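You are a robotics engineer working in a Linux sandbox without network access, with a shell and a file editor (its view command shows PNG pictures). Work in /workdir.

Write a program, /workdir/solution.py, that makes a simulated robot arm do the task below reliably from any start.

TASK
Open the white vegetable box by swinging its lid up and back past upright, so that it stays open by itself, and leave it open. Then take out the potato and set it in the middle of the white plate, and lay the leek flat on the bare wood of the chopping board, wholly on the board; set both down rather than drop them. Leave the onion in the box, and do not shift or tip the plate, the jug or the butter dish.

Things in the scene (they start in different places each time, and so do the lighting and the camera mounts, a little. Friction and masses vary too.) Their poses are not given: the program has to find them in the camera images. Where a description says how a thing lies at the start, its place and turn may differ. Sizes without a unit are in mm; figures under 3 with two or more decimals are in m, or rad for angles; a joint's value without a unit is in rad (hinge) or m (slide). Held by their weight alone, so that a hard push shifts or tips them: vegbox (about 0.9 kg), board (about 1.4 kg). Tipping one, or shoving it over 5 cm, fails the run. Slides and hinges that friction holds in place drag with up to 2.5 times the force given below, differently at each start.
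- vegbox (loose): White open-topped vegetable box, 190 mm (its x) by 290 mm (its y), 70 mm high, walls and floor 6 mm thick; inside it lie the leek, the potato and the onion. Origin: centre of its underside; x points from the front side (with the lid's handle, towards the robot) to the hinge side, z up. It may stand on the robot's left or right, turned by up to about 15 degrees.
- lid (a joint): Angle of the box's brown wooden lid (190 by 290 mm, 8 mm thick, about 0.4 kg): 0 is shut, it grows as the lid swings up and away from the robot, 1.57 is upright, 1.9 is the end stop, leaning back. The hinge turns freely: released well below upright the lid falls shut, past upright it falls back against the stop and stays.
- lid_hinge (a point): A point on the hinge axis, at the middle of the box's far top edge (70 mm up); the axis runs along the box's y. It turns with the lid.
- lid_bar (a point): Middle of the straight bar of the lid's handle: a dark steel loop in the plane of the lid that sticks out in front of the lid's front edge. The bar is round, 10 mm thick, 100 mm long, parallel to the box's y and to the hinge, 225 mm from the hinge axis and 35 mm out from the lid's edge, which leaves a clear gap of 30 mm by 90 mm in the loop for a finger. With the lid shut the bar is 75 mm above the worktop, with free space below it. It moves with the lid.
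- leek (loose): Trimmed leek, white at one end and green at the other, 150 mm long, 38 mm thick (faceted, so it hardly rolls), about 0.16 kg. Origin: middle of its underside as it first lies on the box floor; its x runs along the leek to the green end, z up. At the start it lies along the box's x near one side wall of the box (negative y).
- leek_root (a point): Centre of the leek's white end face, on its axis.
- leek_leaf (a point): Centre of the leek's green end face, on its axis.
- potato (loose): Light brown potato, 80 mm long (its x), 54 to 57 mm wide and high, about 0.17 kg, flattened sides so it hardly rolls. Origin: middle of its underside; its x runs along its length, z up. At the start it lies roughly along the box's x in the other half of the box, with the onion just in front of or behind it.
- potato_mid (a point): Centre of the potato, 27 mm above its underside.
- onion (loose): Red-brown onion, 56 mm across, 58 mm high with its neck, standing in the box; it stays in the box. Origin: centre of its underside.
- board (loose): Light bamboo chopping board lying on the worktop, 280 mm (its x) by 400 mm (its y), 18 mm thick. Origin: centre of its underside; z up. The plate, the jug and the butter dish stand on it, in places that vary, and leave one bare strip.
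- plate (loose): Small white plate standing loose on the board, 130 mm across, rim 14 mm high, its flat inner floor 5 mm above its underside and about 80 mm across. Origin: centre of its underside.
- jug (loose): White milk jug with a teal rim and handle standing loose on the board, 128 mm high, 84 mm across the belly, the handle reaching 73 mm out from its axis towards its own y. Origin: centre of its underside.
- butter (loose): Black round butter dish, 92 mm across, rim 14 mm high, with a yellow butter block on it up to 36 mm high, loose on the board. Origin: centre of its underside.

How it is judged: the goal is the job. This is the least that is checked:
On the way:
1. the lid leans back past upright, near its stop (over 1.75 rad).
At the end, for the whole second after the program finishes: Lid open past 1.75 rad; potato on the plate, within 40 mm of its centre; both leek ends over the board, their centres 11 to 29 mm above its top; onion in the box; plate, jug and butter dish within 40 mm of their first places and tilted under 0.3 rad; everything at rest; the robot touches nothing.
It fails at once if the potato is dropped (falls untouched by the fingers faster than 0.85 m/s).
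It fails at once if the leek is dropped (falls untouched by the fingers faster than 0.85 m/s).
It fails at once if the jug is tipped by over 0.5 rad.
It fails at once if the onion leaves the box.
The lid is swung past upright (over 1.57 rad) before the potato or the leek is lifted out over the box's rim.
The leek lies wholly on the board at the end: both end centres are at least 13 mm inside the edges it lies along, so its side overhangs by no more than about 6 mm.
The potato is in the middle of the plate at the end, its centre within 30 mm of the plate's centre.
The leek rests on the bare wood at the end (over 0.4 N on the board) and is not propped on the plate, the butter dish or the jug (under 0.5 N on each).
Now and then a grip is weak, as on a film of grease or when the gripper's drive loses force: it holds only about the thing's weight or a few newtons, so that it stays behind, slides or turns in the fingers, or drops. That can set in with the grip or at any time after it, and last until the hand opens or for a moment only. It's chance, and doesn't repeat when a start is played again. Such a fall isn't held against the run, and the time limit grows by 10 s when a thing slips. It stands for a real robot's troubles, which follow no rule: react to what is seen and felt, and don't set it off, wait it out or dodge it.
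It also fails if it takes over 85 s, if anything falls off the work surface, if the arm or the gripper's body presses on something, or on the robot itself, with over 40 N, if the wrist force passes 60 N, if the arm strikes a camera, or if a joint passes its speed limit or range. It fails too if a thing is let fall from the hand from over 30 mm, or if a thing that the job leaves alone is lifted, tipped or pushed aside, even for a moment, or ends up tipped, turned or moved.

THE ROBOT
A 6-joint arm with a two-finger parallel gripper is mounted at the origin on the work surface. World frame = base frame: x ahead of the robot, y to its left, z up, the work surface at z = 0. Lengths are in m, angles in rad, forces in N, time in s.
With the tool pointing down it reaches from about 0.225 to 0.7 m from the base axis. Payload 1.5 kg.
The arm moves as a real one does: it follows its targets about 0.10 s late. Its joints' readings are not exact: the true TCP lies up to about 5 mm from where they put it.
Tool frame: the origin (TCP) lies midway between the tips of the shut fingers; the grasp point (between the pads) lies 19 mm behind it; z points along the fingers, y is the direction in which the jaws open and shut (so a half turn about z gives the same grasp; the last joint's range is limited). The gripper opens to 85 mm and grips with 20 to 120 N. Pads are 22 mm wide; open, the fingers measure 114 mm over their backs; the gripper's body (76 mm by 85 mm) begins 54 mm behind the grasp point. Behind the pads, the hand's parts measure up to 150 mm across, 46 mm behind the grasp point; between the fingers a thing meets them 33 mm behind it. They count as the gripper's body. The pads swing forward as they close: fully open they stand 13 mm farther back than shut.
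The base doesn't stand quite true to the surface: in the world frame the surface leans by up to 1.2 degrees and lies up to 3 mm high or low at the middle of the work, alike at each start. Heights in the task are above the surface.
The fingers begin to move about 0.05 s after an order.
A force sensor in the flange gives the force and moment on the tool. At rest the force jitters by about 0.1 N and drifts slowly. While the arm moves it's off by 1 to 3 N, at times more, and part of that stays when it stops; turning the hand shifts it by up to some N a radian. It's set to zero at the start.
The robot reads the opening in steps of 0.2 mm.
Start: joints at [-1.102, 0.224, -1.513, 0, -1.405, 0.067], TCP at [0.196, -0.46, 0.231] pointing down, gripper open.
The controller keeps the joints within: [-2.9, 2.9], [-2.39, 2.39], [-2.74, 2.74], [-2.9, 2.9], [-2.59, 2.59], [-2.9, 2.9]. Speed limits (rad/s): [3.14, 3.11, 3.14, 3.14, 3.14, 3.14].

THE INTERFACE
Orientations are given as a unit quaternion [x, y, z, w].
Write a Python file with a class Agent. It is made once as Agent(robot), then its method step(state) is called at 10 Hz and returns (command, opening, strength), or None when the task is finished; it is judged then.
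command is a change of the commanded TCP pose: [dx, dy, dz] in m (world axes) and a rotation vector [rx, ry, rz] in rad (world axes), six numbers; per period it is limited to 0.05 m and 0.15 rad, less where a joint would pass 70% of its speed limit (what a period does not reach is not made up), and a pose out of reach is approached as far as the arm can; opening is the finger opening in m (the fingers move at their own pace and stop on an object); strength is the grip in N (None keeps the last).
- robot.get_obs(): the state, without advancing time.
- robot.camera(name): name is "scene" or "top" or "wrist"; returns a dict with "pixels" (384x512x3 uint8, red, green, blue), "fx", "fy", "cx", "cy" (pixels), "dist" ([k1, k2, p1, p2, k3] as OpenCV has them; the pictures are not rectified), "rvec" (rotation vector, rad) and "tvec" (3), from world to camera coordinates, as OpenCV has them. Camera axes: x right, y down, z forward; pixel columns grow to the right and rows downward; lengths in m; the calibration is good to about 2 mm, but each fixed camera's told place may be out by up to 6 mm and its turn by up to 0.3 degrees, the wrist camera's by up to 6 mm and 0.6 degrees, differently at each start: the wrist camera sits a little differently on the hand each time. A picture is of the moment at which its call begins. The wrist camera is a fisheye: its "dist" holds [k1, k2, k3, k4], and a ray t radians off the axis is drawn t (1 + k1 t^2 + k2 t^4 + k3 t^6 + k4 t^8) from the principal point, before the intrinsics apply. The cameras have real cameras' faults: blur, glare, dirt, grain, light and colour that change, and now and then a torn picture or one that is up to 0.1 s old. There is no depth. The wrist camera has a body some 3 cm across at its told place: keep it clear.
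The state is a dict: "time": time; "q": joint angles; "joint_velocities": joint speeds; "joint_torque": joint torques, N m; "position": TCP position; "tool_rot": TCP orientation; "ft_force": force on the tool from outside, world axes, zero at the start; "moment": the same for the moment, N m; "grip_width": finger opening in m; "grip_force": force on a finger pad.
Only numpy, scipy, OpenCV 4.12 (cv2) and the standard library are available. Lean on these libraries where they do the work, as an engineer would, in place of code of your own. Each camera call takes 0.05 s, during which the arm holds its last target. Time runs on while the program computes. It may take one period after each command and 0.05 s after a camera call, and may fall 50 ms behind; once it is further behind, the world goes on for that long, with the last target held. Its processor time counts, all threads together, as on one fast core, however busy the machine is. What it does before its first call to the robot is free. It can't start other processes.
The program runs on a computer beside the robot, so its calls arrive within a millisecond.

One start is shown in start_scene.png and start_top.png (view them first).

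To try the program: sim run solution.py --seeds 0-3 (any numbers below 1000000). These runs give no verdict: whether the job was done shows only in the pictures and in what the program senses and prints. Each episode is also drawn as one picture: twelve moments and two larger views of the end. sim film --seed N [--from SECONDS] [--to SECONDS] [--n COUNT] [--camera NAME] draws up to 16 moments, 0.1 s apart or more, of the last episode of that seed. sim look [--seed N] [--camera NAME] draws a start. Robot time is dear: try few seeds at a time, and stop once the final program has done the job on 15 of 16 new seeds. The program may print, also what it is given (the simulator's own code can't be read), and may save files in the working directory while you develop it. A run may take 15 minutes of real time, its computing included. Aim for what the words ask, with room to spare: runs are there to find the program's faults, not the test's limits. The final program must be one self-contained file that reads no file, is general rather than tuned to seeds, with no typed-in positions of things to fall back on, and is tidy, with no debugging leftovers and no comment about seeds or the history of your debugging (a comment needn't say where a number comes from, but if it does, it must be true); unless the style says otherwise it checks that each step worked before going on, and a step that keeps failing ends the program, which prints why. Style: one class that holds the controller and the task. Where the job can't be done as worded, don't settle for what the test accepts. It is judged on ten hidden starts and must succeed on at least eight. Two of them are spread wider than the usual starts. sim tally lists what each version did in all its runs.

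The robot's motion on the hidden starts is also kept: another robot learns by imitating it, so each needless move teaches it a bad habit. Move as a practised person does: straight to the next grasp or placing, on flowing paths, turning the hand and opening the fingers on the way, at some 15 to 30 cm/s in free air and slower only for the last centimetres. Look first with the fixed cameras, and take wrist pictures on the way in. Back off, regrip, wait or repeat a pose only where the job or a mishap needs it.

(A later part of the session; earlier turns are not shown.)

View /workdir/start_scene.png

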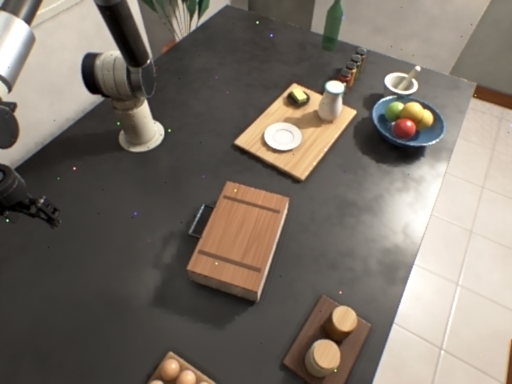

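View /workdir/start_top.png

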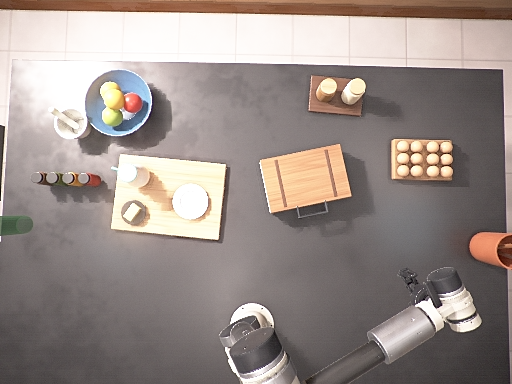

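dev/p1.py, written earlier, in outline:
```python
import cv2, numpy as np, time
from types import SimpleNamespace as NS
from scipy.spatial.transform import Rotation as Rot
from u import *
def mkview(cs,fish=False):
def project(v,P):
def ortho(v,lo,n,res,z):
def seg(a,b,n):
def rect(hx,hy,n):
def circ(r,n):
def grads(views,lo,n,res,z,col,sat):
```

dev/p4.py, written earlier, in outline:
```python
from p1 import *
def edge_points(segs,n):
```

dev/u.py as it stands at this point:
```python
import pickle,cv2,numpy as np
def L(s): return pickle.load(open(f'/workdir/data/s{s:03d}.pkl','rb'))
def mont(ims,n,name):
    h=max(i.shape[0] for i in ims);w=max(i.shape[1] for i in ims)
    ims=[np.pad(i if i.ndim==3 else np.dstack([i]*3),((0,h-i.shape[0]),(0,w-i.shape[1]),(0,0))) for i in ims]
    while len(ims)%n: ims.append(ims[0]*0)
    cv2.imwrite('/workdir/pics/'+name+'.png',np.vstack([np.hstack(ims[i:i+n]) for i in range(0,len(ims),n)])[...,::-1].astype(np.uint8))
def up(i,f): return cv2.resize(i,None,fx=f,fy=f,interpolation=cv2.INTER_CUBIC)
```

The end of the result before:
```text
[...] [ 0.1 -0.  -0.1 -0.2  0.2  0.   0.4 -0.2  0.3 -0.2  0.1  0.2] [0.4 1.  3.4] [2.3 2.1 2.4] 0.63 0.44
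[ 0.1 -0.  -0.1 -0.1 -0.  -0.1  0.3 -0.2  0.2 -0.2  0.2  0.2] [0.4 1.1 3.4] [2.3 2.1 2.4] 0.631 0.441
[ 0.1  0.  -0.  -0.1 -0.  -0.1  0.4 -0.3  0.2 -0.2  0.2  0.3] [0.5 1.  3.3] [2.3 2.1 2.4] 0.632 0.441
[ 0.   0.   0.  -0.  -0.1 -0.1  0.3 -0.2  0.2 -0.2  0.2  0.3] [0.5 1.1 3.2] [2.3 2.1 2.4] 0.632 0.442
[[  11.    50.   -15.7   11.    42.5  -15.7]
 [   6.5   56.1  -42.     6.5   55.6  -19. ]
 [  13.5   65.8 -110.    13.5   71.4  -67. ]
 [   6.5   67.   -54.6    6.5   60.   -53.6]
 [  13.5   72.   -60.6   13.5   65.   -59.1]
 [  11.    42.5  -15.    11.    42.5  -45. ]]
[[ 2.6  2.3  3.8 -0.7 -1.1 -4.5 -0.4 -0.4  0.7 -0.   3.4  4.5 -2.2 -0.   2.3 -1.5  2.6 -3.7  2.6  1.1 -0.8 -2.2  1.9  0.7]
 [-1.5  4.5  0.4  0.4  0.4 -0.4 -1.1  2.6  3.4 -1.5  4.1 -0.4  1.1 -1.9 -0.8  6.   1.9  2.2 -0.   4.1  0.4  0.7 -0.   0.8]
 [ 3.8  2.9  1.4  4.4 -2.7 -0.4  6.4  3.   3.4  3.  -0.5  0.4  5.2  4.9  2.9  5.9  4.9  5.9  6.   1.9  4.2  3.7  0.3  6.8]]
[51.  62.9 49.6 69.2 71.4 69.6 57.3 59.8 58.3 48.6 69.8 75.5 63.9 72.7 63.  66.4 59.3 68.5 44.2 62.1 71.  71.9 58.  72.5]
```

```bash
cd /workdir; cat > dev/stage1.py <<'E'
import sys; sys.path.insert(0,'/workdir/dev')
import pickle, numpy as np, cv2
from scipy.spatial.transform import Rotation as Rot
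from scipy.ndimage import gaussian_filter1d
from p1 import mkview, project, grads, search, rect
from p4 import edge_points, profiles
HALF=np.array([[11,50,-15.7,11,42.5,-15.7],[6.5,56.1,-42,6.5,55.6,-19],[13.5,65.8,-110,13.5,71.4,-67],[6.5,67,-54.4,6.5,60,-54],[13.5,72,-60.3,13.5,65,-59.3],[11,42.5,-15,11,42.5,-45]]).reshape(-1,2,3)*1e-3
Lf=(HALF*[1,-1,1])[:,::-1].copy(); Lf[-1,:,0]=-.011
S=np.vstack([HALF,Lf])
def rz(a): return Rot.from_euler('z',a).as_matrix()
def rot(p): return Rot.from_euler('ZYZ',[p[3],-p[4],p[5]])*Rot.from_euler('x',np.pi)
def mount(cs,st):
    v=mkview(cs,True);Tm=Rot.from_quat(st['tool_rot']).as_matrix()
    v.t=v.t+v.R@st['position'];v.R=v.R@Tm; f=np.log(v.img.mean(2)+15);P,T=edge_points(S,6);x=np.array([0,0,.003])
    for w,g,step in((24,.009,.0015),(5,.002,.0004)):
      u,n,ss,r=profiles(v,P-x,T,f,w)
      r=-r;r=r/(abs(r)+.15)
      J=np.stack([((project(v,P-x-e)-u)*n).sum(1)/1e-3 for e in np.eye(3)*1e-3],1)
      a=np.arange(-g,g+1e-9,step);G=np.stack(np.meshgrid(a,a,a),-1).reshape(-1,3)
      k=((G@J.T-ss[0])*2).astype(np.float32)
      sc=cv2.remap(r,k,np.broadcast_to(np.arange(len(P),dtype=np.float32),k.shape).copy(),cv2.INTER_LINEAR).mean(1)
      x=x+G[sc.argmax()]
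    return x
def fitlid(v,x,h=(.095,.145,.078,.07)):
    f=v.img@np.float32([1.5,0,-1]);x=x.copy()
    C=rz(-x[3])@(-v.R.T@v.t-x[:3])
    c=np.array([(-1,-1),(1,-1),(1,1),(-1,1),(-1,-1)])*h[:2]
    zs=[h[3] if o else h[2] for o in (C[1]<-h[1],C[0]>h[0],C[1]>h[1],C[0]<-h[0])]
    P,T=edge_points([[(*c[i],zs[i]),(*c[i+1],zs[i])] for i in range(4)],16)
    W=lambda x:P@rz(x[3]).T+x[:3]
    for w in (12,6,3,3):
        u,n,ss,r=profiles(v,W(x),T@rz(x[3]).T,f,w)
        k=r.argmax(1);d=ss[k];wt=np.clip(r.max(1)/20,0,1)**2
        J=np.stack([((project(v,W(x+e))-u)*n).sum(1)/1e-3 for e in np.eye(4)*1e-3],1)
        dx=np.zeros(4)
        for sc in (w,w/2,w/4,.7,.7):
            ww=wt/(1+((J@dx-d)/sc)**2)**2
            dx=np.linalg.solve(J.T@(J*ww[:,None])+np.diag([1e3,1e3,1e4,10]),J.T@(ww*d))
        x+=dx
    return x,(abs(J@dx-d)<1).mean()
class Agent:
    def __init__(s, robot):
        s.r=robot; s.log=[]; s.ims=[]; s.g=s.run(); s.o=.085
    def step(s, st):
        s.st=st
        c=next(s.g,None)
        s.log.append((st,c))
        if c is None:
            k='%06d'%(int(abs(s.ims[0][2]['tvec'][0])*1e9)%1000000); print('ID',k)
            pickle.dump((s.log,s.ims),open('/workdir/data/r%s.pkl'%k,'wb'))
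        return c
    def cam(s,n):
        st=s.r.get_obs();c=s.r.camera(n);s.ims.append((n,st,c));return c
    def wrist(s):
        v=mkview([s.cam('wrist')],True);v.t=v.t-v.R@Rot.from_quat(s.ims[-1][1]['tool_rot']).apply(s.m);return v
    def cmd(s,p):
        c=np.r_[p[:3]-s.p[:3],(rot(p)*rot(s.p).inv()).as_rotvec()];s.p=p.copy();return c,s.o,20
    def mv(s,g,T,wait=3):
        a=s.p.copy()
        for t in np.linspace(0,1,int(T*10)+1)[1:]:
            yield s.cmd(a+(g-a)*(1-np.cos(np.pi*t))/2)
        for _ in range(wait): yield s.cmd(g)
    def run(s):
        V=[mkview([s.cam(n)]) for n in('top','scene')]
        s.m=mount([s.cam('wrist'),s.cam('wrist')],s.st)
        lo=(0.0,-0.8);n=(170,270);res=.006
        _,x,y,yaw=search(grads(V,lo,n,res,.078,(1.5,0,-1),3),lo,res,rect(.095,.145,10),np.arange(-.5,.51,.04))
        box=np.array([x,y,0,yaw]);print('mount',s.m.round(4),box)
        X=Rot.from_quat(s.st['tool_rot']).apply([1,0,0])
        s.p=np.r_[s.st['position'],0,0,np.arctan2(X[1],X[0])]
        def at(th,al,back=0):
            q=np.array([.095-.225*np.cos(th+.022),0,.07+.225*np.sin(th+.022)])+(.016-back)*np.array([np.sin(al),0,-np.cos(al)])
            return np.r_[box[:3]+rz(box[3])@q,box[3],al,-np.pi/2]
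        s.o=.028
        for b,T in((.12,2.5),(.05,.8)):
            yield from s.mv(at(0,.4,b),T)
            box,q=fitlid(s.wrist(),box);print(box.round(4),q)
        yield from s.mv(at(0,.4,0),1)
        print(fitlid(s.wrist(),box))
        s.o=0
        yield from s.mv(s.p,.1,4)
        for t in np.linspace(0,1,36)[1:]:
            k=(1-np.cos(np.pi*t))/2
            yield s.cmd(at(1.85*k,.4+.15*k))
        s.o=.022
        yield from s.mv(s.p,.1,3)
        s.wrist()
        yield from s.mv(at(1.85,.55,.04),.6,0)
        s.o=.07
        for q in ((-.02,.06,.25,.15),(-.02,.06,.17,.15),(-.02,.06,.11,.1),(0,-.09,.13,.1)):
            yield from s.mv(np.r_[box[:3]+rz(box[3])@q[:3],box[3],q[3],0],1.8 if q[2]>.2 else 1)
            s.wrist()
        s.cam('top');s.cam('scene')
E
cat > dev/run.sh <<'E'
#!/bin/bash
# usage: run.sh prog seeds
cd /workdir; sim run $1 --seeds $2 > /tmp/o; cat /tmp/o
python3 - <<'P'
import re,os
for b in re.split(r'(?m)^(?=seed \d+: )',open('/tmp/o').read()):
    s=re.match(r'seed (\d+)',b);k=re.search(r'ID (\d+)',b)
    if s and k: os.rename(f'data/r{k[1]}.pkl',f'data/run{s[1]}.pkl')
P
E
chmod +x dev/run.sh; dev/run.sh dev/stage1.py 0-1
```

```text
seed 0: ran (18.2 s)
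  peaks (forces smoothed over 0.04 s; joint_speed as a share of its limit): {'wrist_N': 6.67, 'joint_speed': 0.38}
  printed:
    mount [ 0. -0.  0.] [ 0.5 -0.2  0.  -0.3]
    [ 0.5 -0.2  0.  -0.2] 0.796875
    [ 0.5 -0.2  0.  -0.2] 0.734375
    (array([ 0.5, -0.2,  0. , -0.2]), np.float64(0.65625))
    ID 601552
seed 1: ran (18.2 s)
  peaks (forces smoothed over 0.04 s; joint_speed as a share of its limit): {'wrist_N': 48.58, 'joint_speed': 0.44}
  printed:
    mount [0. 0. 0.] [0.6 0.2 0.  0.2]
    [ 0.6  0.2 -0.   0.2] 0.6875
    [ 0.6  0.2 -0.   0.2] 0.71875
    (array([ 0.6,  0.2, -0. ,  0.2]), np.float64(0.765625))
    ID 302710
seed 0 drawn, picture: /workdir/pics/film_31_0.png
seed 1 drawn, picture: /workdir/pics/film_31_1.png
2 run
```

View /workdir/pics/film_31_1.png

```bash
cd /workdir/dev; python3 - <<'E'
from stage1 import *
from u import *
np.set_printoptions(precision=4,suppress=True,linewidth=200)
o=[]
for s,b in((0,[.51,-.2,0,-.26]),(1,[.552,.16,0,.22])):
    log,ims=pickle.load(open(f'../data/run{s}.pkl','rb'))
    m=mount([ims[2][2],ims[3][2]],ims[2][1]);print(m)
    b=np.array(b)
    for n,st,c in ims[4:7]:
        v=mkview([c],True);v.t=v.t-v.R@Rot.from_quat(st['tool_rot']).apply(m)
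        b,q=fitlid(v,b);print(b,q)
    for n,st,c in ims[:2]: print(n,fitlid(mkview([c]),b))
    o+=[i[2]['pixels'] for i in ims[4:12]]
    for st,c in log[50:112]: print('%.2f'%st['time'],st['position'],st['ft_force'].round(1),round(st['grip_width'],4),round(st['grip_force'],1))
mont(o,4,'a')
E
```

View /workdir/pics/a.png

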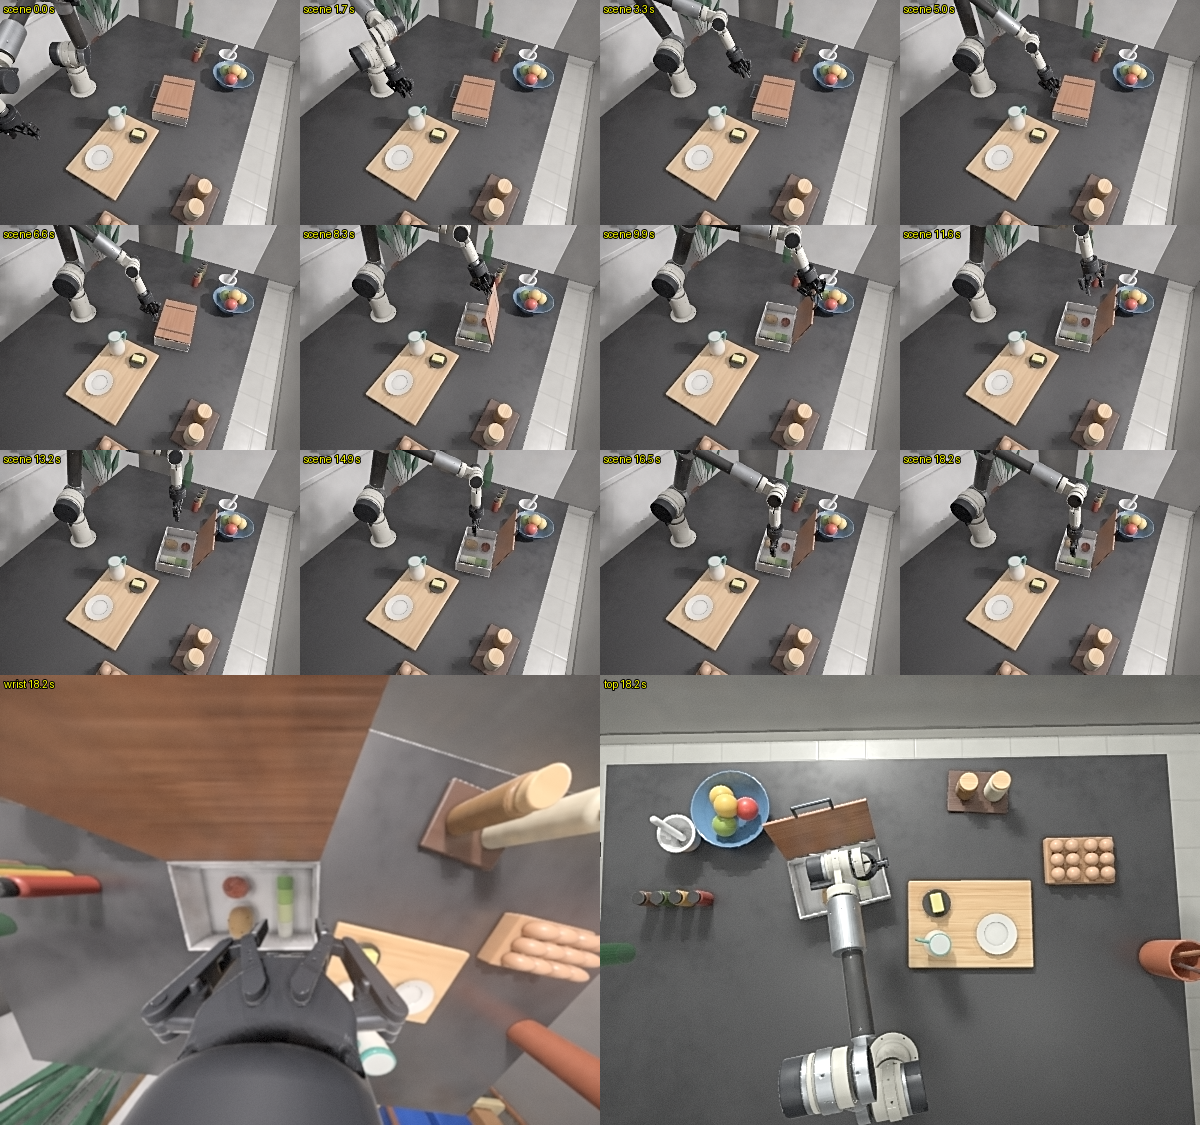

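```text
[ 0.0026 -0.0015  0.0038]
[ 0.516  -0.2004  0.0026 -0.2342] 0.796875
[ 0.5162 -0.2014  0.002  -0.2348] 0.734375
[ 0.5197 -0.2031  0.0009 -0.2361] 0.65625
top (array([ 0.5148, -0.2018,  0.006 , -0.2438]), np.float64(0.984375))
scene (array([ 0.5049, -0.201 ,  0.0028, -0.2444]), np.float64(0.984375))
5.30 [ 0.3957 -0.1729  0.0626] [ 2.6 -1.4  0.9] 0.028 0.0
5.40 [ 0.3959 -0.1729  0.0627] [ 2.2 -1.1  0.9] 0.028 0.0
5.50 [ 0.3959 -0.1728  0.0627] [ 2.2 -1.4  0.9] 0.028 0.0
5.65 [ 0.3959 -0.1728  0.0627] [ 2.2 -1.3  1.2] 0.0221 0.0
5.75 [ 0.3963 -0.173   0.0629] [ 4.4 -0.8  1.7] 0.0089 22.9
5.85 [ 0.3963 -0.173   0.0629] [ 1.9 -0.7 -0.8] 0.0089 22.9
5.95 [ 0.3963 -0.173   0.0629] [ 1.9 -0.7 -0.7] 0.0089 22.9
6.05 [ 0.3963 -0.173   0.0629] [ 1.8 -0.8 -0.6] 0.0089 22.9
6.15 [ 0.3963 -0.173   0.0629] [ 2.  -0.7 -0.8] 0.0089 22.9
6.25 [ 0.3963 -0.173   0.0629] [ 1.8 -0.6 -0.7] 0.0089 22.9
6.35 [ 0.3963 -0.1728  0.0646] [ 3.6 -2.7 -1. ] 0.0089 22.8
6.45 [ 0.3965 -0.1724  0.0693] [ 3.  -2.5 -2. ] 0.0089 22.8
6.55 [ 0.3969 -0.1724  0.0757] [ 3.5 -1.4 -2.7] 0.0089 22.7
6.65 [ 0.3975 -0.1727  0.0834] [ 4.8 -1.  -2.9] 0.0089 22.6
6.75 [ 0.3985 -0.1731  0.0923] [ 3.4 -0.6 -2.4] 0.0089 22.6
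6.85 [ 0.4002 -0.1736  0.1026] [ 3.1 -0.1 -2. ] 0.0089 22.5
6.95 [ 0.4027 -0.1742  0.114 ] [ 0.2 -0.4 -1.5] 0.0089 22.5
7.05 [ 0.4063 -0.1752  0.1265] [-0.5 -0.5 -0.3] 0.0089 22.5
7.15 [ 0.4113 -0.1765  0.1401] [-0.3  0.3  0.5] 0.0089 22.3
7.25 [ 0.4174 -0.178   0.1542] [-0.6 -0.4 -2.6] 0.0089 22.1
7.35 [ 0.4247 -0.1797  0.1687] [0.5 0.  0.4] 0.0089 22.1
7.45 [ 0.4342 -0.182   0.1854] [ 4.6 -0.4 -3.7] 0.0089 21.4
7.55 [ 0.4445 -0.1845  0.2015] [ 5.8 -1.2 -4.5] 0.0089 21.1
7.65 [ 0.4556 -0.1871  0.2153] [ 3.7 -2.1 -4.7] 0.0089 20.9
7.75 [ 0.468  -0.19    0.2283] [ 1.2 -0.4 -2.5] 0.0089 20.9
7.85 [ 0.4817 -0.1932  0.2405] [ 4.6 -0.6 -3.2] 0.0089 20.8
7.95 [ 0.4963 -0.1966  0.2515] [ 3.1 -0.4 -4. ] 0.0089 20.4
8.05 [ 0.5117 -0.2002  0.2612] [ 3.1  0.2 -5.1] 0.0089 20.3
8.15 [ 0.5277 -0.204   0.2694] [ 1.  -0.9 -3. ] 0.0089 20.4
8.25 [ 0.5439 -0.2078  0.2761] [ 1.1 -0.5 -1.7] 0.0089 20.4
8.35 [ 0.5601 -0.2116  0.2814] [ 0.1 -0.8 -1.8] 0.0089 20.2
8.45 [ 0.576  -0.2154  0.2853] [ 1.   0.2 -3.1] 0.0089 19.8
8.55 [ 0.5915 -0.2191  0.2878] [ 1.9 -0.3 -3.7] 0.0089 19.6
8.65 [ 0.6061 -0.2226  0.2891] [ 0.9 -1.8 -2.8] 0.0089 19.6
8.75 [ 0.6197 -0.2259  0.2893] [ 2.1  0.4 -3. ] 0.0089 19.5
8.85 [ 0.6321 -0.2289  0.2888] [ 1.4  0.1 -2.9] 0.0089 19.4
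8.95 [ 0.6432 -0.2316  0.2877] [ 0.8 -1.7 -1.6] 0.0089 19.4
9.05 [ 0.6529 -0.2339  0.2861] [ 1.  -0.8  2.5] 0.0089 19.7
9.15 [ 0.6621 -0.2362  0.284 ] [2.6 0.5 4.8] 0.0089 20.0
9.25 [ 0.6701 -0.2381  0.2817] [4.2 0.2 8.2] 0.0089 20.3
9.35 [ 0.6758 -0.2394  0.28  ] [5.1 0.2 7.2] 0.0089 20.3
9.45 [ 0.6796 -0.2404  0.2787] [3.9 0.1 7.7] 0.0089 20.3
9.55 [ 0.6819 -0.2409  0.2778] [ 4.3 -0.1  7. ] 0.0089 20.3
9.65 [ 0.6825 -0.2411  0.2768] [ 2.  -2.3  1.7] 0.0149 0.0
9.75 [ 0.6825 -0.2411  0.2758] [ 2.  -2.3  1.3] 0.0221 0.0
9.85 [ 0.6825 -0.2411  0.2756] [ 2.4 -1.8  1.8] 0.0221 0.0
9.95 [ 0.6826 -0.2411  0.2756] [ 2.3 -1.8  1.9] 0.0221 0.0
10.10 [ 0.6825 -0.2412  0.2755] [ 2.1 -1.9  1.9] 0.0221 0.0
10.20 [ 0.6823 -0.2411  0.2756] [ 2.5 -1.9  1. ] 0.0221 0.0
10.30 [ 0.6782 -0.2396  0.2794] [ 3.7 -2.   0.9] 0.0221 0.3
10.40 [ 0.6728 -0.2378  0.2893] [ 2.3 -0.5  1.3] 0.0221 0.0
10.50 [ 0.6678 -0.2362  0.2996] [ 2.4 -1.7  2.2] 0.0221 0.0
10.60 [ 0.6642 -0.235   0.3064] [ 2.8 -1.6  1.8] 0.0221 0.0
10.70 [ 0.6622 -0.2348  0.3085] [ 3.2 -1.5  2. ] 0.028 0.0
10.80 [ 0.6602 -0.2344  0.3073] [ 2.2 -1.9  1.5] 0.0427 0.0
10.90 [ 0.6561 -0.2338  0.3053] [ 3.6 -1.6  0.8] 0.0576 0.0
11.00 [ 0.6497 -0.2326  0.3032] [ 2.6 -1.5  0.4] 0.0697 0.0
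11.10 [ 0.6419 -0.2286  0.3005] [ 2.2 -2.5  0.3] 0.07 0.0
11.20 [ 0.6327 -0.2227  0.2972] [ 0.5  0.4 -0.3] 0.07 0.0
11.30 [ 0.622  -0.2157  0.2933] [ 0.6 -1.4  1.1] 0.07 0.0
11.40 [ 0.6102 -0.2079  0.2889] [ 1.  -1.2 -0.8] 0.07 0.0
11.50 [ 0.5977 -0.1996  0.2844] [ 0.2 -0.6 -2.7] 0.07 0.0
[0.0023 0.0045 0.0025]
[ 0.5661  0.1598 -0.0073  0.2351] 0.6875
[ 0.5677  0.1588 -0.0072  0.2315] 0.71875
[ 0.5829  0.1625 -0.006   0.2302] 0.765625
top (array([ 0.5517,  0.1651, -0.0028,  0.2239]), np.float64(0.984375))
scene (array([ 0.5538,  0.1678, -0.0075,  0.2187]), np.float64(0.984375))
5.30 [0.4564 0.1337 0.0621] [-13.7  -3.9  46.9] 0.028 23.8
5.40 [0.4565 0.1338 0.0621] [-14.   -3.9  46.9] 0.028 23.8
5.50 [0.4565 0.1338 0.0621] [-14.1  -4.   46.9] 0.028 23.9
5.65 [0.4569 0.1339 0.0623] [-12.6  -4.5  43.2] 0.0264 25.9
5.75 [0.4535 0.1324 0.0583] [-3.6  0.6  0.4] 0.0124 1.2
5.85 [0.4533 0.1323 0.0576] [-2.3 -1.4 13.4] 0.0091 23.1
5.95 [0.4533 0.1323 0.0576] [-2.4 -1.4 13.3] 0.0091 23.1
6.05 [0.4533 0.1323 0.0576] [-2.3 -1.3 13.4] 0.0091 23.1
6.15 [0.4533 0.1323 0.0576] [-2.4 -1.4 13.5] 0.0091 23.1
6.25 [0.4533 0.1323 0.0576] [-2.4 -1.3 13.6] 0.0091 23.1
6.35 [0.4525 0.1318 0.0578] [ 1.8  0.7 -1.2] 0.0091 21.9
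6.45 [0.4496 0.1305 0.0596] [ 1.4  0.8 -2.2] 0.0091 21.8
6.55 [0.4481 0.1298 0.065 ] [ 1.5  2.  -1.8] 0.0091 21.8
6.65 [0.447  0.1292 0.0718] [ 0.1  0.4 -2.8] 0.0091 21.8
6.75 [0.448  0.1295 0.0811] [-4.3 -1.1 -2.2] 0.0091 21.9
6.85 [0.4504 0.1303 0.092 ] [-3.8 -0.3 -3.5] 0.0091 21.7
6.95 [0.4538 0.1316 0.1044] [-5.1 -0.9 -1.8] 0.0091 21.6
7.05 [0.4578 0.1329 0.1173] [-2.6 -1.1 -3.1] 0.0091 21.5
7.15 [0.4627 0.1341 0.1309] [-4.4  0.9 -1.6] 0.0091 21.5
7.25 [0.4687 0.1355 0.1449] [-4.1 -1.  -2.8] 0.0091 21.2
7.35 [0.4759 0.1372 0.1594] [-4.9 -1.8 -1.8] 0.0091 21.1
7.45 [0.4849 0.1393 0.1754] [-0.5 -0.1 -2.4] 0.0091 20.7
7.55 [0.4958 0.142  0.1924] [-0.2 -1.1 -4.2] 0.0091 20.4
7.65 [0.5068 0.1447 0.2065] [-4.  -1.3 -0.6] 0.0091 20.7
7.75 [0.5191 0.1476 0.2197] [-4.6 -2.1  1.2] 0.0091 20.6
7.85 [0.533  0.1508 0.2323] [-7.1 -0.1  1.1] 0.0091 20.5
7.95 [0.5478 0.1543 0.2437] [-2.6 -0.6  1.7] 0.0091 20.2
8.05 [0.5634 0.158  0.2538] [-7.7  0.3  2.8] 0.0091 20.5
8.15 [0.5796 0.1618 0.2623] [-4.  -1.3  1.7] 0.0091 20.2
8.25 [0.5958 0.1656 0.2691] [-4.   0.1 -0.3] 0.0091 19.8
8.35 [0.6121 0.1695 0.2744] [-5.1 -0.2  1.8] 0.0091 20.2
8.45 [0.6281 0.1732 0.2783] [-3.6 -0.2  2.3] 0.0091 20.4
8.55 [0.6436 0.1769 0.2809] [-4.4  0.3  1.1] 0.0091 20.2
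8.65 [0.6583 0.1804 0.2824] [-4.6 -0.5  2.6] 0.0091 20.4
8.75 [0.672  0.1836 0.2827] [-2.7 -0.1  1.4] 0.0091 20.3
8.85 [0.6845 0.1865 0.2821] [-2.6 -0.7  1.3] 0.0091 20.3
8.95 [0.6958 0.1892 0.2809] [-3.6  0.1  0.2] 0.0091 20.4
9.05 [0.7058 0.1916 0.2795] [-1.3  0.   0. ] 0.0091 20.3
9.15 [0.7147 0.1936 0.2777] [-1.   0.6  7.2] 0.0091 20.9
9.25 [0.7222 0.1954 0.2758] [-0.3  1.6  8.4] 0.0091 21.1
9.35 [0.7278 0.1967 0.2744] [-1.   1.1  8.5] 0.0091 21.1
9.45 [0.7316 0.1976 0.2732] [-0.4  1.   7.9] 0.0091 21.2
9.55 [0.7339 0.1981 0.2725] [0.1 1.8 8.3] 0.0091 21.1
9.65 [0.7345 0.1982 0.2712] [-1.9 -0.7  0.3] 0.015 0.0
9.75 [0.7347 0.1982 0.2697] [-0.2  1.2  5.7] 0.0221 2.1
9.85 [0.7347 0.1982 0.2696] [0.  1.3 7.4] 0.0221 2.9
9.95 [0.7347 0.1982 0.2696] [0.1 1.2 7.3] 0.0221 2.9
10.10 [0.7347 0.1982 0.2696] [0.  1.3 7.1] 0.0221 2.9
10.20 [0.7345 0.1981 0.2697] [0.6 1.7 5.3] 0.0221 2.3
10.30 [0.7299 0.1965 0.2722] [ 0.4 -0.5 -1. ] 0.0221 0.2
10.40 [0.7244 0.1944 0.2802] [-0.7 -0.3 -0.8] 0.0221 0.1
10.50 [0.7192 0.1925 0.2902] [-0.8 -0.1 -0.4] 0.0221 0.0
10.60 [0.7157 0.1912 0.2973] [-0.5 -0.2 -0.4] 0.0221 0.0
10.70 [0.7139 0.1905 0.2995] [-1.7 -0.4  0.2] 0.028 0.0
10.80 [0.7118 0.1908 0.2982] [-1.6  0.2  0.1] 0.0427 0.0
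10.90 [0.7074 0.192  0.2961] [-1.1  0.1  0.9] 0.0576 0.0
11.00 [0.7007 0.193  0.294 ] [-0.8 -1.3  0.5] 0.0697 0.0
11.10 [0.6918 0.1942 0.2913] [-1.2 -0.2  0.6] 0.07 0.0
11.20 [0.6809 0.1955 0.2879] [-1.1  0.2  1.3] 0.07 0.0
11.30 [0.6682 0.1968 0.284 ] [-0.5  1.8  1.1] 0.07 0.0
11.40 [0.6542 0.1982 0.2797] [ 0.7  0.3 -0.8] 0.07 0.0
11.50 [0.6394 0.1997 0.2752] [0.  1.  0.5] 0.07 0.0
```

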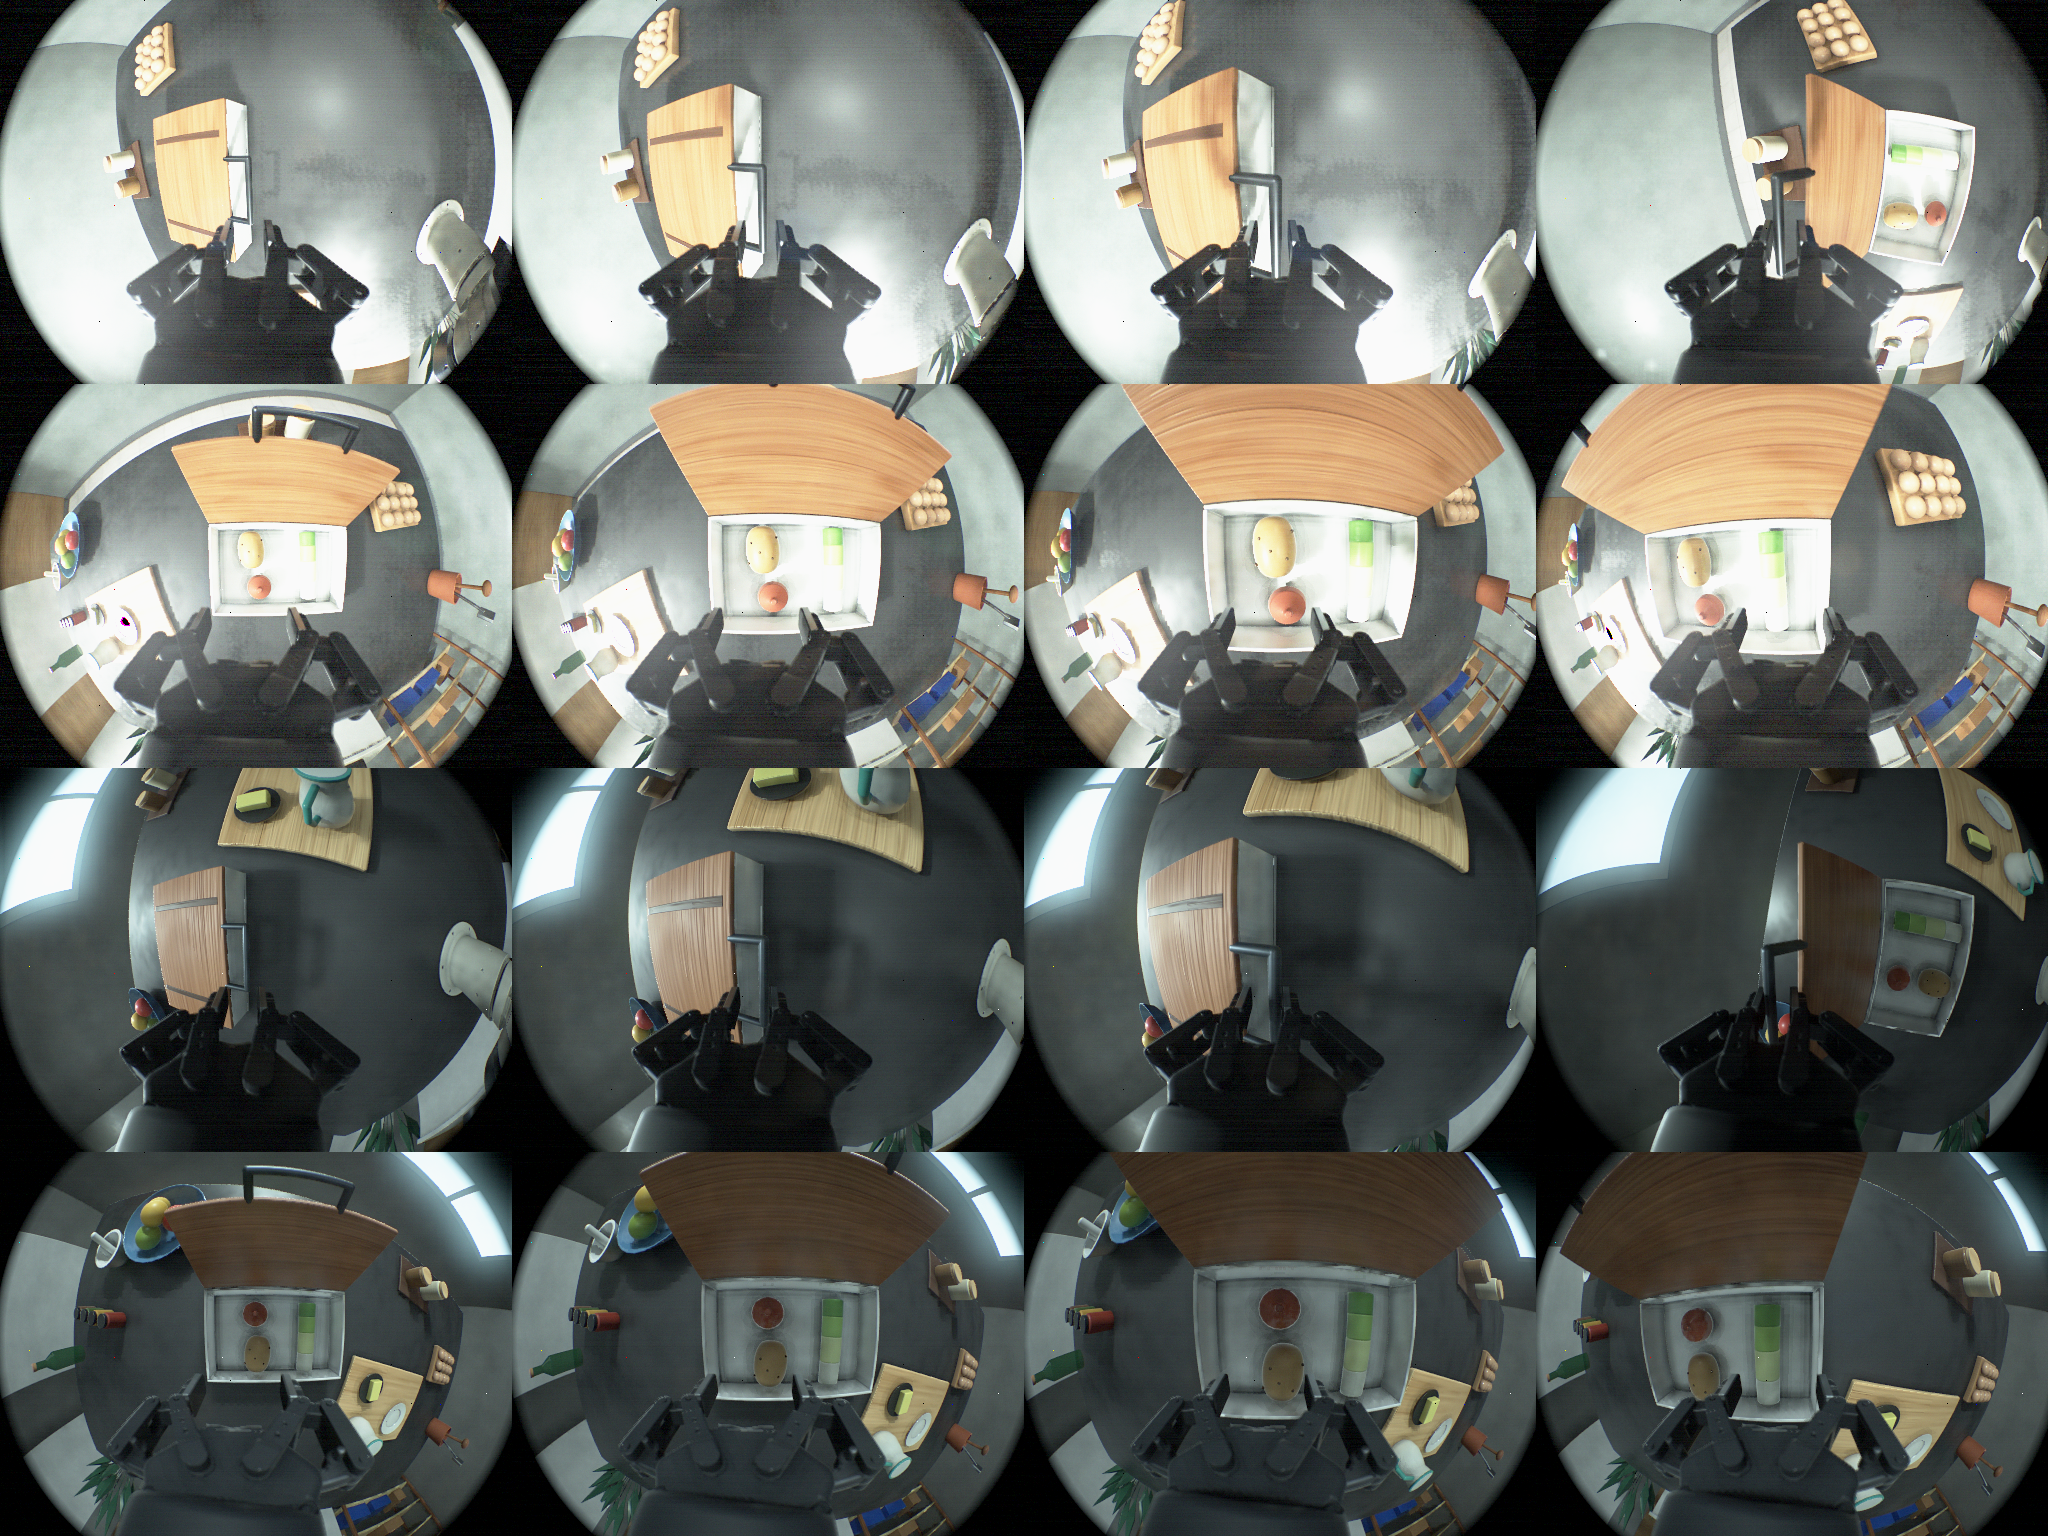

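```bash
cd /workdir/dev; python3 - <<'E'
from stage1 import *
from u import *
o=[]
for s,b in((0,[0.5162,-0.2014,0.002,-0.2348]),(1,[0.5677,0.1588,-0.0072,0.2315])):
    log,ims=pickle.load(open(f'../data/run{s}.pkl','rb'))
    m=mount([ims[2][2],ims[3][2]],ims[2][1])
    b=np.array(b)
    for n,st,c in ims[4:7]:
        v=mkview([c],True);v.t=v.t-v.R@Rot.from_quat(st['tool_rot']).apply(m)
        im=up(np.uint8(255*(c['pixels'][50:280,115:285]/255)**(.6 if s else 1)),4)
        cc=np.array([(-1,-1),(1,-1),(1,1),(-1,1),(-1,-1)])*[.095,.145]
        sg=[[(*cc[i],z),(*cc[i+1],z)] for i in range(4) for z in(.078,.07,0) if z>0 or i==3]+[[(-.13,-.05,.075),(-.13,.05,.075)],[(-.13,-.05,.075),(-.095,-.05,.075)]]
        P,T=edge_points(sg,10)
        for q in project(v,P@rz(b[3]).T+b[:3]): cv2.circle(im,tuple(np.int32((q-[115,50]+.5)*4)),2,(0,0,255),-1)
        o.append(im)
mont(o,3,'a')
E
```

View /workdir/pics/a.png

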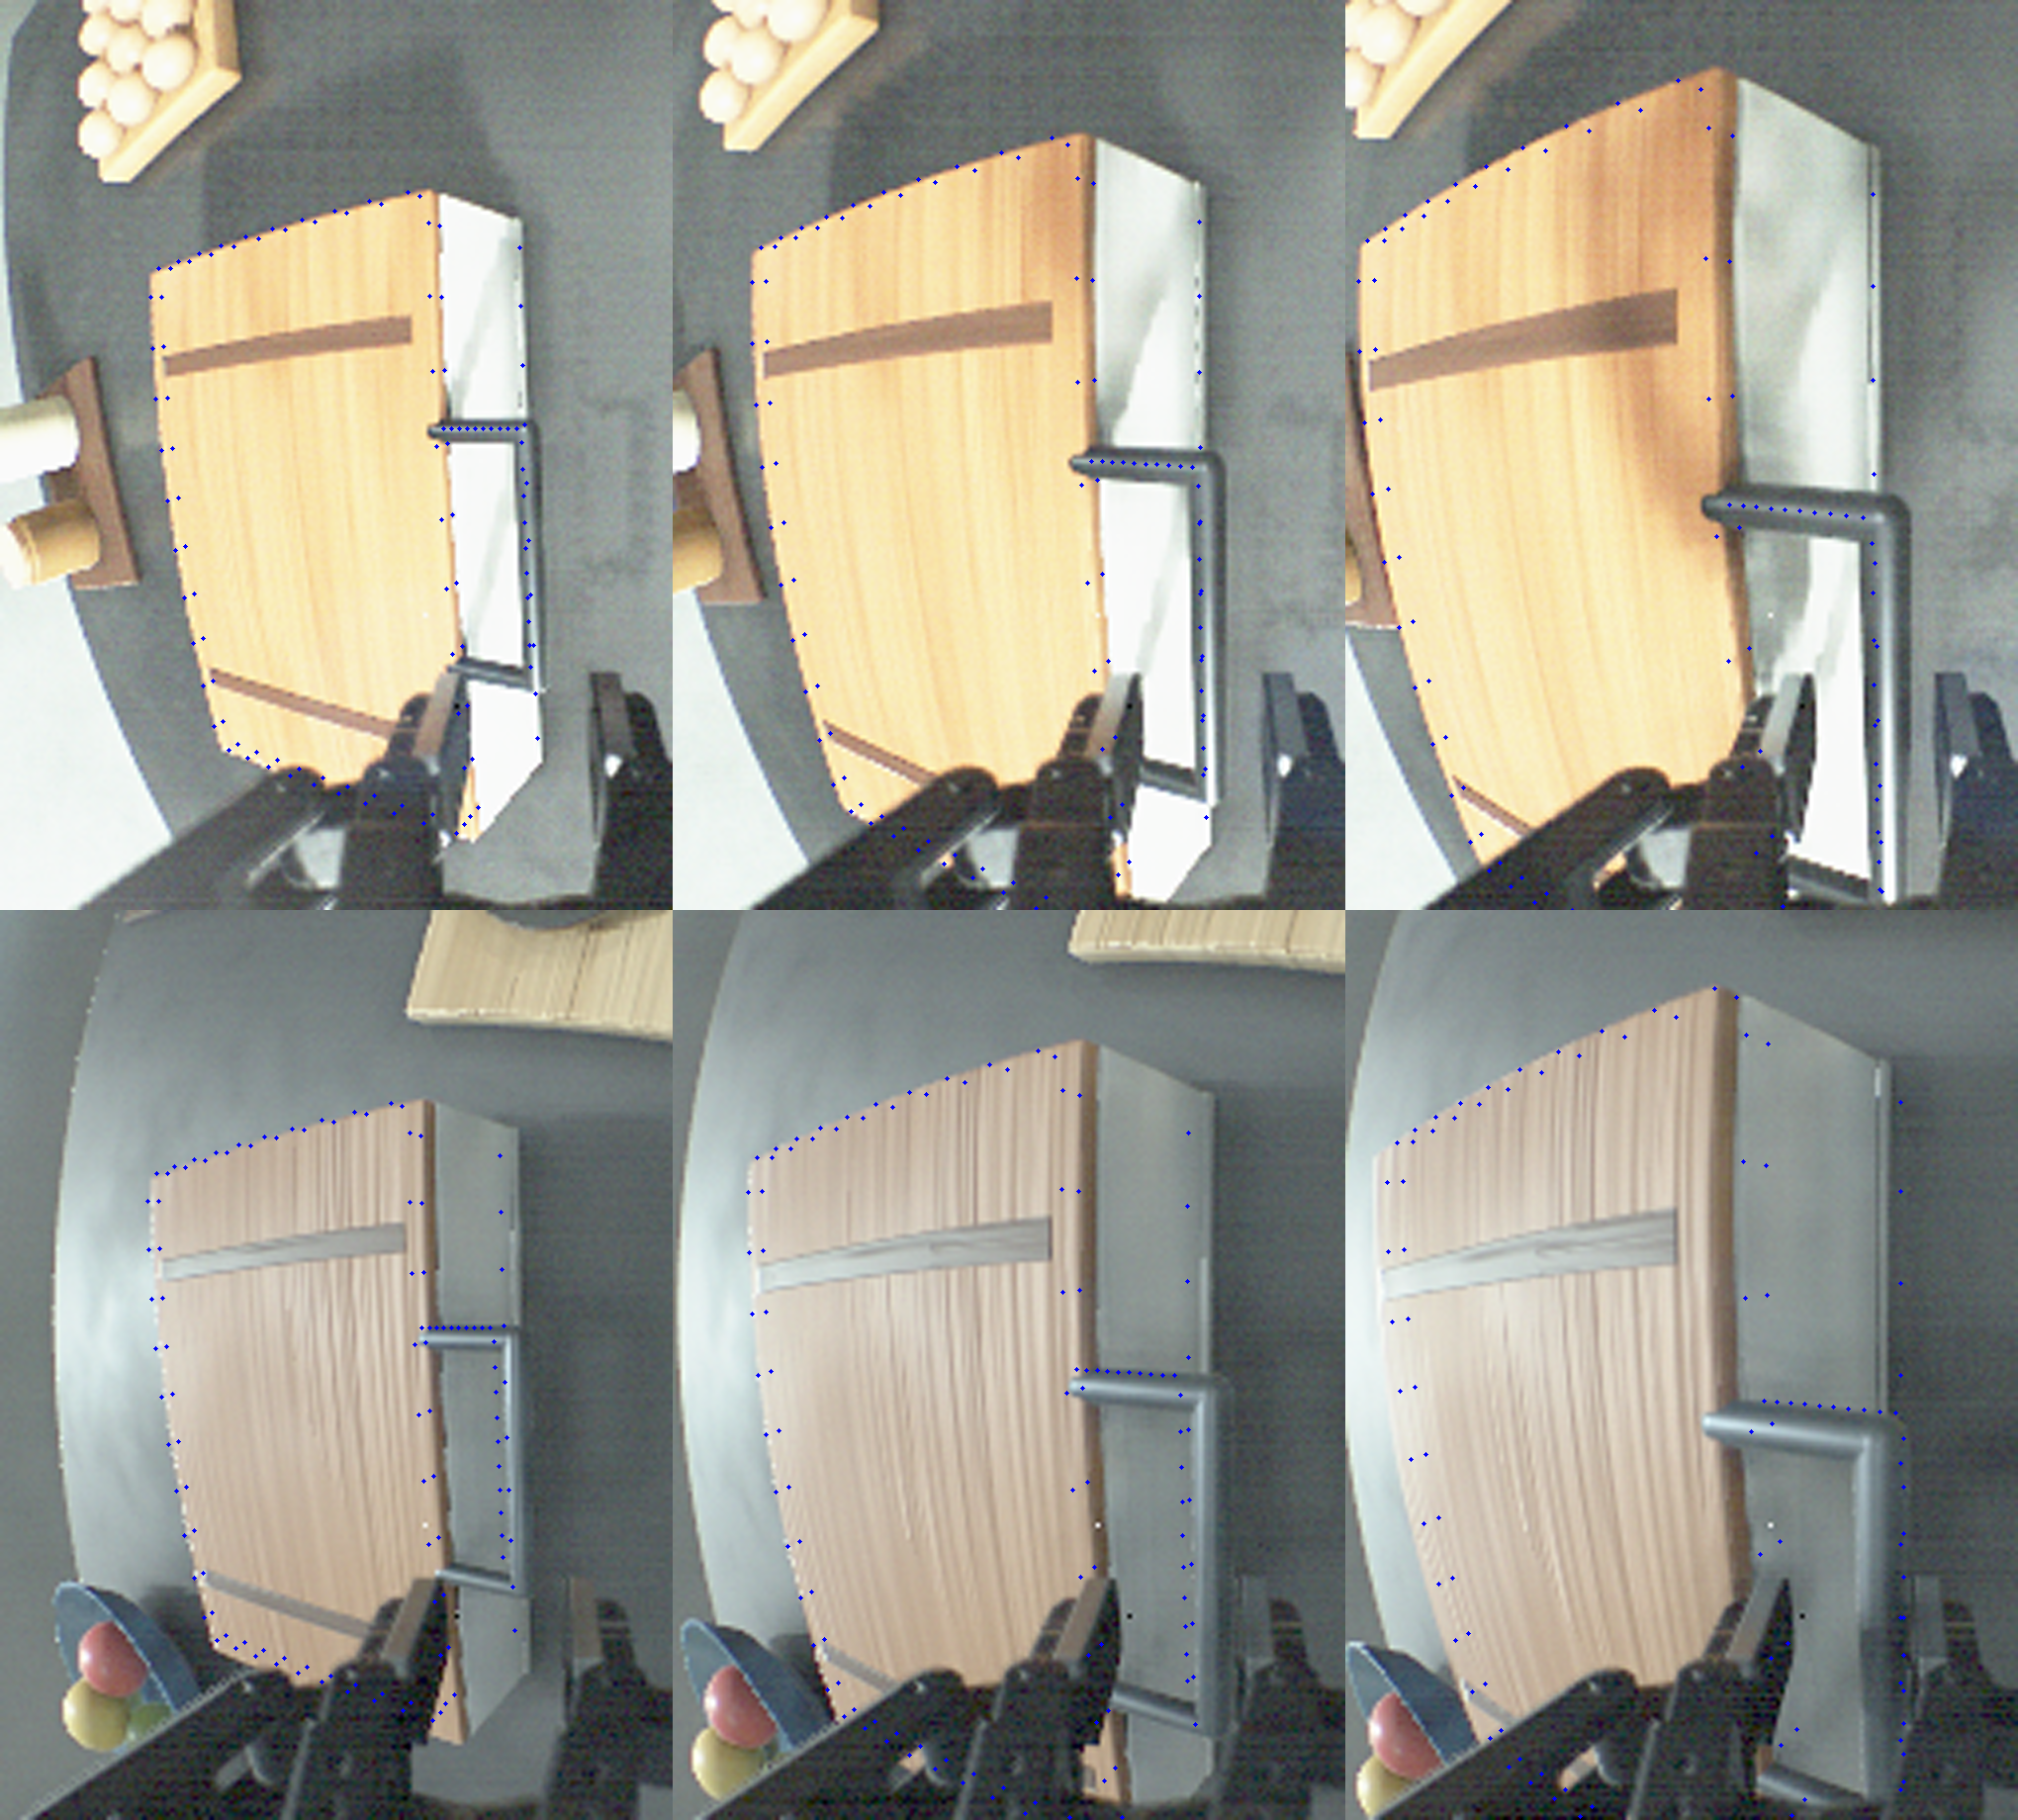

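```bash
cd /workdir/dev; python3 - <<'E'
from stage1 import *
from p1 import ortho
from u import *
np.set_printoptions(precision=4,suppress=True,linewidth=200)
o=[]
for s,b in((0,[0.516,-0.2014,0.002,-0.2348]),(1,[0.5677,0.1588,-0.007,0.2315])):
    log,ims=pickle.load(open(f'../data/run{s}.pkl','rb'))
    m=mount([ims[2][2],ims[3][2]],ims[2][1])
    b=np.array(b)
    for n,st,c in [ims[i] for i in(7,8,10,11)]:
        v=mkview([c],True);v.t=v.t-v.R@Rot.from_quat(st['tool_rot']).apply(m)
        v.t=v.t+v.R@b[:3];v.R=v.R@rz(b[3])
        im=ortho(v,(-.15,-.2),(600,800),.0005,.028)
        im=np.uint8(255*(im/255)**(.6 if s else 1))
        cv2.rectangle(im,(400-278,300-178),(400+278,300+178),(0,0,255),1)
        for y in range(0,800,100): cv2.line(im,(y,0),(y,20),(255,0,0))
        o.append(cv2.resize(im,None,fx=.625,fy=.625,interpolation=cv2.INTER_AREA))
mont(o,4,'a')
# surface lean from the fixed cameras
rows=[]
for s in range(24):
    d=L(s);V=[mkview(d['top']),mkview(d['scene'])]
    lo=(0.0,-0.8);n=(170,270);res=.006
    for h in((.095,.145,.078,.07),(.14,.2,.018,.009)):
        _,x,y,yaw=search(grads(V,lo,n,res,h[2],(1.5,0,-1),3),lo,res,rect(h[0],h[1],10),np.arange(-.5,.51,.04))
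        r=[]
        for v in V:
            b,q=fitlid(v,np.array([x,y,0,yaw]),h);C=-v.R.T@v.t;P=b[:3]+[0,0,h[2]];r.append((C,(P-C)/np.linalg.norm(P-C)))
        A=[np.eye(3)-np.outer(d_,d_) for C,d_ in r];P=np.linalg.solve(sum(A),sum(a@C for a,(C,_) in zip(A,r)))
        rows.append([*P[:2],P[2]-h[2],h[2]>.05,s])
rows=np.array(rows);A=np.c_[np.ones(48),rows[:,0]-.5,rows[:,1],rows[:,3]]
k=np.linalg.lstsq(A,rows[:,2])[0];print(k,np.std(A@k-rows[:,2]))
k=np.linalg.lstsq(A[::2]-A[1::2],rows[::2,2]-rows[1::2,2])[0];print(k,np.std((A[::2]-A[1::2])@k-rows[::2,2]+rows[1::2,2]))
E
```

View /workdir/pics/a.png

```text
[0.004  0.0083 0.0101 0.001 ] 0.007455904971665294
[0.     0.01   0.0081 0.001 ] 0.003199377837661664
```

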